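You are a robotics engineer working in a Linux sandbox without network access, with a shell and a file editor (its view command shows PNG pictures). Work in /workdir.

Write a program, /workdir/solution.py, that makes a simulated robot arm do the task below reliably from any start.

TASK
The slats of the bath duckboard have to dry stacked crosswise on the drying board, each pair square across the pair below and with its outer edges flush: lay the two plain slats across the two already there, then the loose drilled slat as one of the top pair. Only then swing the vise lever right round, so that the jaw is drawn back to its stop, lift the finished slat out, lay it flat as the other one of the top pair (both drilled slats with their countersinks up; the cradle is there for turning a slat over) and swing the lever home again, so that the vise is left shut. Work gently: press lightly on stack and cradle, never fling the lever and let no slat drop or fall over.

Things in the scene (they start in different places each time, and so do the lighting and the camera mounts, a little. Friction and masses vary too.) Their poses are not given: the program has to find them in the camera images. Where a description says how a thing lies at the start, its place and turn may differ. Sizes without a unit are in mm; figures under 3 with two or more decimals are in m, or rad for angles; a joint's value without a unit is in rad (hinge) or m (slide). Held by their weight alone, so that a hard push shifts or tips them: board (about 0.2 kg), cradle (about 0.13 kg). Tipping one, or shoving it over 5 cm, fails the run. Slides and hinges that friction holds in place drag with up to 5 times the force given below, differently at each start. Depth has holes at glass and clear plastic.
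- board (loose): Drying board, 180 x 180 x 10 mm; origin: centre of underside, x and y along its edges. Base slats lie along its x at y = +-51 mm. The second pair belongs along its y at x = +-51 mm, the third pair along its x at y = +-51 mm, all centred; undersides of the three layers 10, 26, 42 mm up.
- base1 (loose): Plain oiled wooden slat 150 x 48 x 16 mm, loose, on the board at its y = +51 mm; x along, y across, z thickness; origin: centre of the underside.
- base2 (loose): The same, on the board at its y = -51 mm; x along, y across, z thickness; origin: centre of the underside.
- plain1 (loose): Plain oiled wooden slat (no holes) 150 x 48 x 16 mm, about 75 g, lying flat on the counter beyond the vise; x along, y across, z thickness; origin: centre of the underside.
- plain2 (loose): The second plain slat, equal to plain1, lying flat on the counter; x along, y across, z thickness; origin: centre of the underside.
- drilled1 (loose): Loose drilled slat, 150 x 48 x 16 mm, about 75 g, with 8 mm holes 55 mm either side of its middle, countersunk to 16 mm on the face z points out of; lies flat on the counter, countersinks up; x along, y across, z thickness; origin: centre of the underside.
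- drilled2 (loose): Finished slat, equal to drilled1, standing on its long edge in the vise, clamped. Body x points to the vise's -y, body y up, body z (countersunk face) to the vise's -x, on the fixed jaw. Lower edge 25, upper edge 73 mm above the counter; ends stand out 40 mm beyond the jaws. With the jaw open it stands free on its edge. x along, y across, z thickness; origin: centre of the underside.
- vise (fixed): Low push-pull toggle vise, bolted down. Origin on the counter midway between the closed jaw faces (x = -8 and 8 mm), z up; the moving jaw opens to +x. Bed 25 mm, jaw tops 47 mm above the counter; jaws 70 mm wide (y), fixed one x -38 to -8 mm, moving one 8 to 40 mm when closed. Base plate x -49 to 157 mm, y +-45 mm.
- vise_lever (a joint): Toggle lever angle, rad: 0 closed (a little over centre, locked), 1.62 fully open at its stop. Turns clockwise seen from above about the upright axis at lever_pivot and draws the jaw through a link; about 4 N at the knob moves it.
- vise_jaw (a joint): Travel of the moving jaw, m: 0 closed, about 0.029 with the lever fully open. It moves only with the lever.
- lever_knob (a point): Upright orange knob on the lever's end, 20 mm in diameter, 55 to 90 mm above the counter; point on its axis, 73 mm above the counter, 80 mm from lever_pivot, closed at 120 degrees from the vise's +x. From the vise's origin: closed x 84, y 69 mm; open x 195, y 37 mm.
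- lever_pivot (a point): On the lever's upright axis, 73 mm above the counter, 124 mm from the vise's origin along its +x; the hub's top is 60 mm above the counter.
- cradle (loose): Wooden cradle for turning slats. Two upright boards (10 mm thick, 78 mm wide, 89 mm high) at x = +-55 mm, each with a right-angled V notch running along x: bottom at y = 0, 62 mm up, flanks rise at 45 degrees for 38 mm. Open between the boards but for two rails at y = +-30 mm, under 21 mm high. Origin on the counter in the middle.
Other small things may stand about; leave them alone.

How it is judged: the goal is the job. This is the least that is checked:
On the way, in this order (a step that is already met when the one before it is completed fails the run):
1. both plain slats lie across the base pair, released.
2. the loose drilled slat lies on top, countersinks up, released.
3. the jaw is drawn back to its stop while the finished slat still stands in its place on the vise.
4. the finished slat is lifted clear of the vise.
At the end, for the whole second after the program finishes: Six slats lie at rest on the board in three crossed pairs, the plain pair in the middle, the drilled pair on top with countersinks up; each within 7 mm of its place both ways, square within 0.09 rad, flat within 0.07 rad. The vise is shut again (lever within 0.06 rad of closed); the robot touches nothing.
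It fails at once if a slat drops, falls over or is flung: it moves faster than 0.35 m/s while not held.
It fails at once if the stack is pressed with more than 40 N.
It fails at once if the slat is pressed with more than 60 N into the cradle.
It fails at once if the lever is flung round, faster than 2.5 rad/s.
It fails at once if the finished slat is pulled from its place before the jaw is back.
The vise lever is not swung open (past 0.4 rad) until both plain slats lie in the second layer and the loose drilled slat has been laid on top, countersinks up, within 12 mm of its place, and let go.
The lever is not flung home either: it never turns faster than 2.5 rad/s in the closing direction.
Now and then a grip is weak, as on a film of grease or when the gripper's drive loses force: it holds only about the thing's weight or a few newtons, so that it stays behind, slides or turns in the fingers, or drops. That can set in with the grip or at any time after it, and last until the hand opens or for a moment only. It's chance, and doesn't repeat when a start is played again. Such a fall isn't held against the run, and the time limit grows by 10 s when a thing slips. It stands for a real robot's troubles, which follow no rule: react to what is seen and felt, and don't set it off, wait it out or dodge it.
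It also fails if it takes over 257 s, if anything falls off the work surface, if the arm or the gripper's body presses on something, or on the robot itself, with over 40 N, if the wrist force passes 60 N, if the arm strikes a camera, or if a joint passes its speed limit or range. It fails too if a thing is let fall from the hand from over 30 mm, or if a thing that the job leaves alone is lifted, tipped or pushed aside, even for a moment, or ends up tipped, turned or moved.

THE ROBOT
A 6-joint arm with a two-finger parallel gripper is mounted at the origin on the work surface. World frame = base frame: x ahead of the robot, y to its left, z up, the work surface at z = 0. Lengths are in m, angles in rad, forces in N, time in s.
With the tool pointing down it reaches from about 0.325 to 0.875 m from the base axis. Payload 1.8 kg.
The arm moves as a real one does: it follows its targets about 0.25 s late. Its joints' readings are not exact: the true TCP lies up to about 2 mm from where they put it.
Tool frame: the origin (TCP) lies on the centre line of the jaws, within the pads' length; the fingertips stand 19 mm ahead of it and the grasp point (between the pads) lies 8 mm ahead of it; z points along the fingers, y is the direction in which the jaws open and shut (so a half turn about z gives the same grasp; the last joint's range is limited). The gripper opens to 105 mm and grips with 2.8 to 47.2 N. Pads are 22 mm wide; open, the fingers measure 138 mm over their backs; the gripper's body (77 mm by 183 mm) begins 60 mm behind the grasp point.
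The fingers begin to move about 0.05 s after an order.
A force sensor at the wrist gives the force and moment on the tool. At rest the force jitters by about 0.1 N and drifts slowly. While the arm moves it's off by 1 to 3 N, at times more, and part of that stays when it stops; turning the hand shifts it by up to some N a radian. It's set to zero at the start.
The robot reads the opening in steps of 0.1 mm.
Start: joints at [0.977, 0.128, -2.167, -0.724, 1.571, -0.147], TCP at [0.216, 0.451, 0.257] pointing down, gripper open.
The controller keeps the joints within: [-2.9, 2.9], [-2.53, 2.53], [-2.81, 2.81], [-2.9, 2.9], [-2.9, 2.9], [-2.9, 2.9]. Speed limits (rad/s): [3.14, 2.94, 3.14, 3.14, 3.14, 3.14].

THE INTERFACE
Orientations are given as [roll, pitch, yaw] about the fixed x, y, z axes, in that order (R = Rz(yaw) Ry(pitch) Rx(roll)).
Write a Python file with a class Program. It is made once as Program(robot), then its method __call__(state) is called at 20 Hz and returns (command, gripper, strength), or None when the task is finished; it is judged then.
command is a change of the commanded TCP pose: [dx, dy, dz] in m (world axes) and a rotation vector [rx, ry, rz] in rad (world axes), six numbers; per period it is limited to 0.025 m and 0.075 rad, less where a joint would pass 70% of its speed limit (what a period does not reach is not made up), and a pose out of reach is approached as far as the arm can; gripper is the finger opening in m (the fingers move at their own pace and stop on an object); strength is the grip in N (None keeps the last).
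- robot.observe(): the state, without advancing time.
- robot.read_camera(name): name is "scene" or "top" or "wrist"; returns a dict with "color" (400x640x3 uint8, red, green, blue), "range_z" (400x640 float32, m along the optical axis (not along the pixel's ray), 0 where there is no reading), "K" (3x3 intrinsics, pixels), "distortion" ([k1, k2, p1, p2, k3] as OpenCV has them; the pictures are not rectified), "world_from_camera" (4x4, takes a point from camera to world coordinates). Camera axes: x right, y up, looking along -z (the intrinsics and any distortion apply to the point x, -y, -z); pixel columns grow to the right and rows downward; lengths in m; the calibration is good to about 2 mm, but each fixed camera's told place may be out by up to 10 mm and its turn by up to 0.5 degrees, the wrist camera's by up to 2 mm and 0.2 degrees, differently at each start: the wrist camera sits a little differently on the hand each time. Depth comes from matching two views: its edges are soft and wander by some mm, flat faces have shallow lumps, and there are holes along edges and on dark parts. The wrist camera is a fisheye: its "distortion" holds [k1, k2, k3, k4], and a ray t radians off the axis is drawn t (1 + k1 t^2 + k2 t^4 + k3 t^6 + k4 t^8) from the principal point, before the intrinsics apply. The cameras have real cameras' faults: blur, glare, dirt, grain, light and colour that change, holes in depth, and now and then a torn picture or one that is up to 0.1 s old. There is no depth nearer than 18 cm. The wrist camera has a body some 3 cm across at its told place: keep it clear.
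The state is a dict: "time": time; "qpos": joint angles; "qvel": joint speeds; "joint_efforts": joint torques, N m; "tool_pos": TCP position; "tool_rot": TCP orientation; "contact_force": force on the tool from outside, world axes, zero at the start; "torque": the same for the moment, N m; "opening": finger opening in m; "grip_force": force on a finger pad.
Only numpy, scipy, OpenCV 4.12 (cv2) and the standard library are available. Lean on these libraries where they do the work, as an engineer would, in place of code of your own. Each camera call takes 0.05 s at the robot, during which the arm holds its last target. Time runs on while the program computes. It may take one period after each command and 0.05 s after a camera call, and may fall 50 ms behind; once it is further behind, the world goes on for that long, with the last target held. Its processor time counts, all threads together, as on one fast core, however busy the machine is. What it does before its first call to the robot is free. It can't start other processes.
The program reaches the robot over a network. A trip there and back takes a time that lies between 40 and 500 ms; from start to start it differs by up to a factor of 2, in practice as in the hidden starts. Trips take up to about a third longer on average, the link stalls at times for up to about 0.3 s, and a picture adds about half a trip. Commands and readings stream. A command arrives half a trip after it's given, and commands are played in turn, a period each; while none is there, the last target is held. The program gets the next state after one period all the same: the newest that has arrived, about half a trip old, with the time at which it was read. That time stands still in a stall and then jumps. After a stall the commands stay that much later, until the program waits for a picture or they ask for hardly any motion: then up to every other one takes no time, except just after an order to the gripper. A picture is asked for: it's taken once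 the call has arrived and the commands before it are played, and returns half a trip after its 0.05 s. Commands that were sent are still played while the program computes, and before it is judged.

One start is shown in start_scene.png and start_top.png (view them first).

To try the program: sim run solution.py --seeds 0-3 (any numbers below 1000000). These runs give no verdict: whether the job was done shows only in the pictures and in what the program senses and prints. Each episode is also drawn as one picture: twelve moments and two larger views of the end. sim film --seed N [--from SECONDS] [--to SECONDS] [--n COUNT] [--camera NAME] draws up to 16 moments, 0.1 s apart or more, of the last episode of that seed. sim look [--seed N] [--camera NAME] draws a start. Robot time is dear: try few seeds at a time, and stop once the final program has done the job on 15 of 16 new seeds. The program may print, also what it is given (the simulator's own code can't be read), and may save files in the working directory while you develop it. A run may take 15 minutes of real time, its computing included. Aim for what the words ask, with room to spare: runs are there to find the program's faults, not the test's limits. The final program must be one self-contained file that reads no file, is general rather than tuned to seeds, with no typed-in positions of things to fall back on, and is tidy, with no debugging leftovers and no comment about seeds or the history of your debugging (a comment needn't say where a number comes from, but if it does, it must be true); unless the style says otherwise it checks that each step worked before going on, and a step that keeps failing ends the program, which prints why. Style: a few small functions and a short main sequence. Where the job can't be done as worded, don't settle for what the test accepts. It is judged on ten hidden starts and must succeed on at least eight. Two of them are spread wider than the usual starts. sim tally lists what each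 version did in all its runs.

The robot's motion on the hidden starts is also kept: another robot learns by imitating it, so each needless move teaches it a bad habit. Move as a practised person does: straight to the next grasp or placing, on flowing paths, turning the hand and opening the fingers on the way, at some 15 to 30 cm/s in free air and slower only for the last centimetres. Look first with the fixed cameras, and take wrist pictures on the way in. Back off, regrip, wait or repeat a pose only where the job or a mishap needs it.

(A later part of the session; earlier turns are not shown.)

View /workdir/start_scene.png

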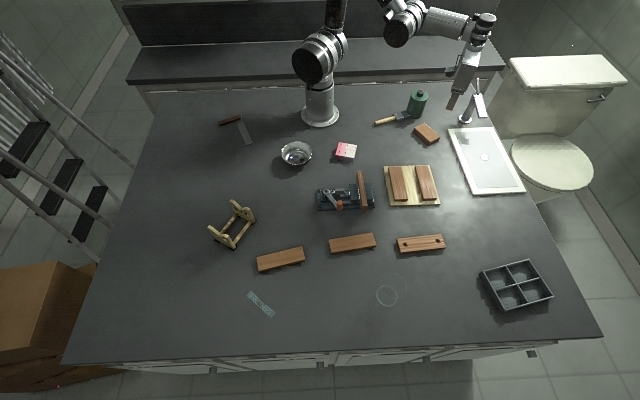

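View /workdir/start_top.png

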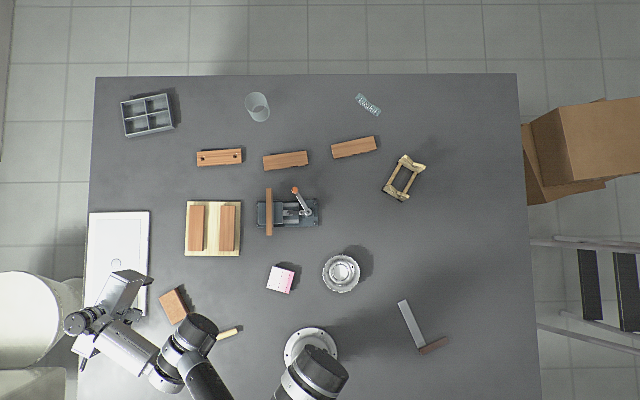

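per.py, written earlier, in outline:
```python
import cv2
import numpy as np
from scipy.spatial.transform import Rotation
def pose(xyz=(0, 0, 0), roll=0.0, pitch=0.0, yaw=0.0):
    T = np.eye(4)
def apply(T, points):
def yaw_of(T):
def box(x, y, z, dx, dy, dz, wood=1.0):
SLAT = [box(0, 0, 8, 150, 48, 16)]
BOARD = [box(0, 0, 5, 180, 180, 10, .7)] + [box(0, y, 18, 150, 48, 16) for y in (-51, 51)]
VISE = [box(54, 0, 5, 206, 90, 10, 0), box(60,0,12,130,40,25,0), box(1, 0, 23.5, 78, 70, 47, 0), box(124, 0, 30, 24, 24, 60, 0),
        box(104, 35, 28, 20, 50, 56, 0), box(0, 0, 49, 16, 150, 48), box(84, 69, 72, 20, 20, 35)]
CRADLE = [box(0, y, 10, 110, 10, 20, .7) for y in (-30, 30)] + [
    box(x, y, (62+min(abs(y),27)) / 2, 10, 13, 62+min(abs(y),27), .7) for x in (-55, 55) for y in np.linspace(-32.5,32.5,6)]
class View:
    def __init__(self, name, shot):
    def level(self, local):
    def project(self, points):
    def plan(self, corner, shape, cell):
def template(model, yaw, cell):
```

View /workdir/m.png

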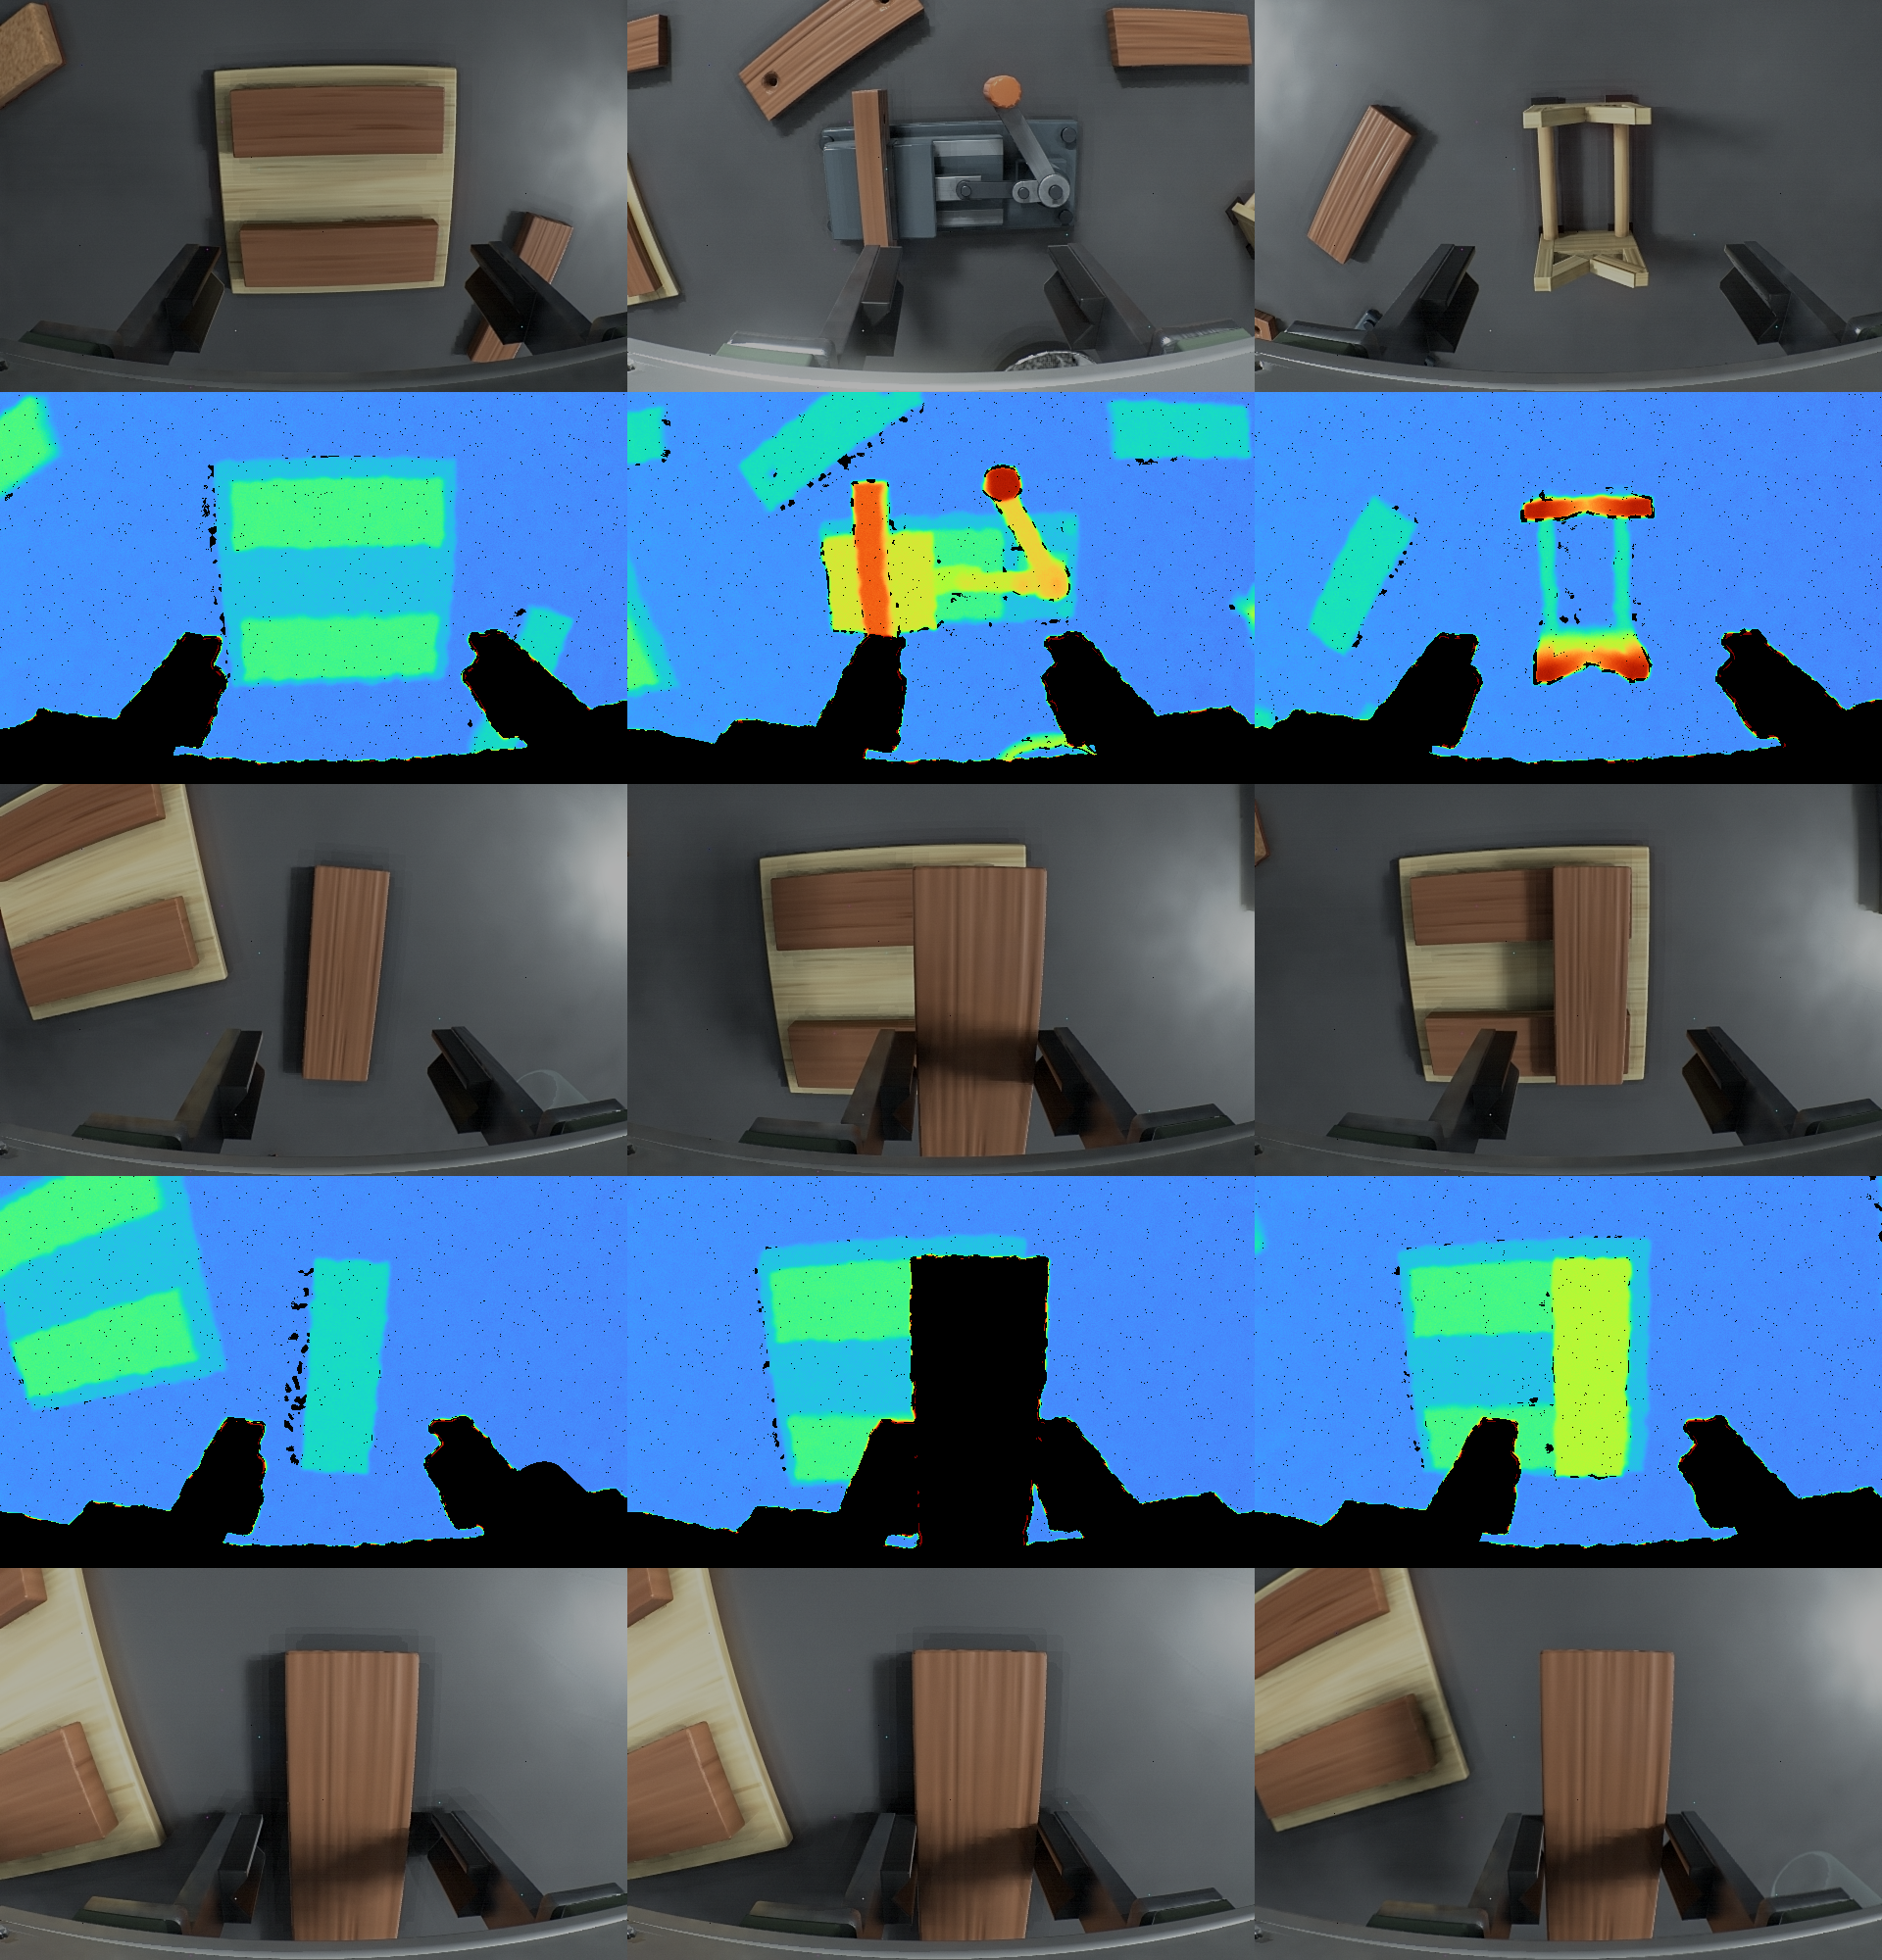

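```bash
cd /workdir; cat > t4.py <<'E'
from per import *
import pickle
np.set_printoptions(precision=0,suppress=True,linewidth=250)
log,pics=pickle.load(open('data/tour_0.480_0.022.pkl','rb'))
P={p[0]+p[1]:p[2] for p in pics if isinstance(p,tuple)}
found=[p for p in pics if isinstance(p,list)][0]
for tag,m,T,xs,ys in (('vise',VISE,found[0],range(-56,170,8),range(-56,88,8)),('cradle',CRADLE,found[2],range(-70,71,5),range(-44,45,4))):
    v=View('wrist',P[tag+'wrist']);c=T[:2,3]-.2
    im,seen=v.plan(c,(200,200),.002)
    sc,T,_=search(im,seen,c,.002,m,yaw_of(T)+np.radians(np.arange(-10,11,1)));print(sc)
    p=apply(np.linalg.inv(T),v.cloud[v.depth>0])*1e3
    print('    ',' '.join(f'{x:3d}' for x in xs))
    for y in ys:
        q=p[np.abs(p[:,1]-y)<1.5]
        print(f'{y:4d}',' '.join(f'{z.max():3.0f}' if len(z:=q[np.abs(q[:,0]-x)<1.5,2]) else '  .' for x in xs))
cv2.imwrite('m.png',np.hstack([cv2.resize(P['cradlewrist']['color'][70:320,220:460,::-1],None,fx=3,fy=3),cv2.resize(P['visewrist']['color'][20:270,100:480,::-1],None,fx=3,fy=3)]))
# glass
for i in (1,3,7,11):
    d=pickle.load(open(f'data/s{i}.pkl','rb'));v=View('top',d['top'])
    n,l,st,ce=cv2.connectedComponentsWithStats(cv2.morphologyEx((v.depth==0).astype(np.uint8),cv2.MORPH_OPEN,np.ones((5,5))))
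    for s,c in zip(st[1:],ce[1:]):
        if 200<c[0]<320 and 60<c[1]<140:
            r=v.T[:3,:3]@RAYS['top'][int(c[1]),int(c[0])];print(i,s,(v.T[:3,3]+r*(.04-v.T[2,3])/r[2])*1e3)
d=pickle.load(open(f'data/s3.pkl','rb'))
cv2.imwrite('m2.png',np.hstack([cv2.resize(d['scene']['color'][220:340,330:470,::-1],None,fx=5,fy=5),cv2.resize(d['top']['color'][60:180,200:340,::-1],None,fx=5,fy=5)]))
E
python3 t4.py
```

View /workdir/m.png

View /workdir/m2.png

```text
0.8125640749931335
     -56 -48 -40 -32 -24 -16  -8   0   8  16  24  32  40  48  56  64  72  80  88  96 104 112 120 128 136 144 152 160 168
 -56   2   2   3   6   3   .   .   .   .  17   3 170   3  -0   1   1   1   2   2   1   1   1   1   1  14   1   6   3  17
 -48   1   9   .  17  18  42   .   .   .  21   .   .  18   6   3   4   6   4   4   4   4   5   2  38   2  31   2  44   1
 -40 165  11  31   .  36  36   .   .   .  38  38  32  31  15  16  14  15  17  16  14 141  11  10  10  11  43  13   7   2
 -32   2   5  26  47  48  47  58   .   .  48  48  47  47  26  27  25  25  26  25  20  11  11  11  10  11  15  15   7   1
 -24   1  10  30  48  48  48  63  79  81  48 141  48  47  27  26  26  26  26  26 164  11  95  11  20  20  15  13   8   2
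 -16   2   4  32  48  48  48  62  74  74  47 149  47  48  28  26  25  25  26  28 160  22 116  35  34  38  28  18   6   1
  -8   2   4   .  49  47  47  65  74  74  47 148  48  48  40  38  39  40  42  43  43 134  47 157  57  53   .  17   6   1
   0   2   9   .  47  48  48  68  74 154  48 151  48  48  40  44  49  47  47  47 156 148 148  57  61  54   .  14   4   0
   8   1  13   .  48  48  48  65  75  74  48  48  49  48  40  41  41  41  26  26  18  50  54  57  57  49  25  11   6   1
  16   1  16  36  48  47  47  67  74  73  48  48  48  48  26  26  26  26  26  26  17  11  55  53  45  21  18  11   7   1
  24   1  13   .  48  49  48  68  74  74  48  47  48  47  26  26  26  26  27  27  19  53  53  50  18  11  12  11   6   2
  32   1  13  30  47  48  47  71  75  74  48  47  48  47  26  26  26  26  27  26  14  53  54  33  12  12  14  16   6   1
  40   1   8  11  11  10  27  70  75  74  11  11  11  12  11  11  11  10  11  11  53  54  49  16  11  11  14  14   6   1
  48   1   1   1   1   7  31  61  74  74   1   0   2   1   1   3   5   2   1  21  54  53  15   2   2   1   5   3   2   2
  56   2   2   1   2   4   .  68  74  74   1   1   1   0   1   1   1   2   1  61  54  36   6   2   0   1   1   1   2   2
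  64   1   2   1   1   4   .  64  74  74   1   1   1   1   2   2   1   1  91  90   .   .  11   1   1   1   1   1   1   1
  72   7   1   1   1   6  14  61  64  49   0   1   2   1   1   1   1   1  91  91  75  38   7   1   2   2   1   0   1   2
  80  18  16   0   1   2   1   1   2   2   2   1   1   0   1   1   1   1   1   8  50  25   1   1   1   1   1   1   2   0
0.42838576436042786
     -70 -65 -60 -55 -50 -45 -40 -35 -30 -25 -20 -15 -10  -5   0   5  10  15  20  25  30  35  40  45  50  55  60  65  70
 -44   .   .   .   .   .   .   1   1   2   2   2   1   1   1   1   2   1   1   1   1   0   2   2   1  45  56   .  28   5
 -40   .   .   .   .   .   .  -1   2   2   1   1   0   1   1   2   2   1   1   1   1   1   1   2   5  80  85  64  32   6
 -36   .   .   .   .   .   .  -1   2   3   2   1   1   1   2   1   1   1   1   1   1   2   1   1   6  89  90  70  34  16
 -32   .   .   .   .   .   .   .   2   3   1   1   2   1   1   1   1   1   1   1   2   1   2   2   6  89  89   .  32  20
 -28   .   .   .   .   .   .   .   1   2   1   1   2   2   2   2   1   2   2   2   2   1   3   3   7  90  90  77  40  20
 -24   .   .   .   .   .   .   .   1   1   1   2   1   1   3   2   2   1   1   1   2   1   2   2   8  86  87  71  36  14
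 -20   .   .   .   .   .   .   .   1   2   1   1   1   1   1   1   1   2   1   0   1   2   1   1   5  82  83  76   .   7
 -16   .   .   .   .   .   .   .   2   1   1   1   1   1   1   2   2   1   1   2   2   1   2   1   1  78  79  75  38   6
 -12   .   .   .   .   .   .   .   2   2   1   1   2   2   2   1   1   2   1   2   2   1   1   2   1  74  76  64  13   3
  -8   .   .   .   .   .   .   .   2   1   2   1   1   2   1   0   2   1   1   2   2   1   2   2   2  70  71   .  13   1
  -4   .   .   .   .   .   .   .   2   1   1   1   2   1   1   1   2   2   1   2   1   1   1   1   2  65  67  37  16   2
   0   .   .   .   .   .   .   .   1   2   1   1   2   1   2   2   1   1   1   1   2   1   2   1   1  61  63  40  13   1
   4   .   .   .   .   .   .   .   1   0   1   1   0   1   1   1   3   2   1   1   1   1   1   2   2  69  68   .  10   1
   8   .   .   .   .   .   .   .   0   0   2   1   1   2   2   2   2   1   1   2   1   2   2   2   1  72  72  56  14   2
  12   .   .   .   .   .   .   .   1   2   2   1   2   1   2   1   1   2   2   2   1   1   1   2   2  76  77  65  25   1
  16   .   .   .   .   .   .   .   2   2   1   1   1   2   1   1   1   1   2   1   1   2   1   2   4  81  82  74  31   1
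  20   .   .   .   .   .   .   .   1   2   1   1   1   1   1   1   2   1   1   2   2   1   2   1   5  84  85  72   .   3
  24   .   .   .   .   .   .   .   1   2   2   1   1   1   2   2   1   1   1   2   1   3   1   3   5  88  89  77  32  18
  28   .   .   .   .   .   .   .   0   0   2   1   2   2   1   2   0   1   2   1   1   1   1   3   6  90  90  76  46  21
  32   .   .   .   .   .   .   .   1   2   2   2   2   1   2   2   1   1   2   1   1   1   1   4   7  89  89  76  29  19
  36   .   .   .   .   .   .   .   2   2   1   2   2   1   1   1   1   2   2   1   2   1   1   3   6  89  89  78   .  11
  40   .   .   .   .   .   .   .   1   2   1   2   4   1   2   1   1   2   1   2   1   1   2   2   3  78  82  72   .   2
  44   .   .   .   .   .   .   .   1   2   1   2   2   2   1   1   2   2   2   1   2   1   0   1   1  20   .   .  38   4
1 [256  56  23  20 270] [946. 144.  40.]
1 [238  69   5   5  25] [929. 235.  40.]
1 [215  71  13   6  70] [921. 298.  40.]
1 [245  90  25  31 533] [815. 173.  40.]
3 [202  63  10   6  56] [938. 369.  40.]
3 [214  62   8   6  42] [942. 331.  40.]
3 [235  63   5   5  25] [938. 262.  40.]
3 [287  63   5   5  25] [940.  83.  40.]
3 [261  65   7   5  35] [932. 168.  40.]
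3 [300  65   6   5  30] [933.  38.  40.]
3 [271  66   8   5  40] [929. 134.  40.]
3 [250  84  22  19 302] [843. 183.  40.]
3 [257 100  18  14 176] [795. 157.  40.]
7 [282  73   5   5  25] [918. 126.  40.]
7 [258  91  24  30 508] [809. 172.  40.]
11 [311  65  13   6  68] [930.  -3.  40.]
11 [289  66   7   5  35] [926.  82.  40.]
11 [211 118  11  12 105] [732. 331.  40.]
```

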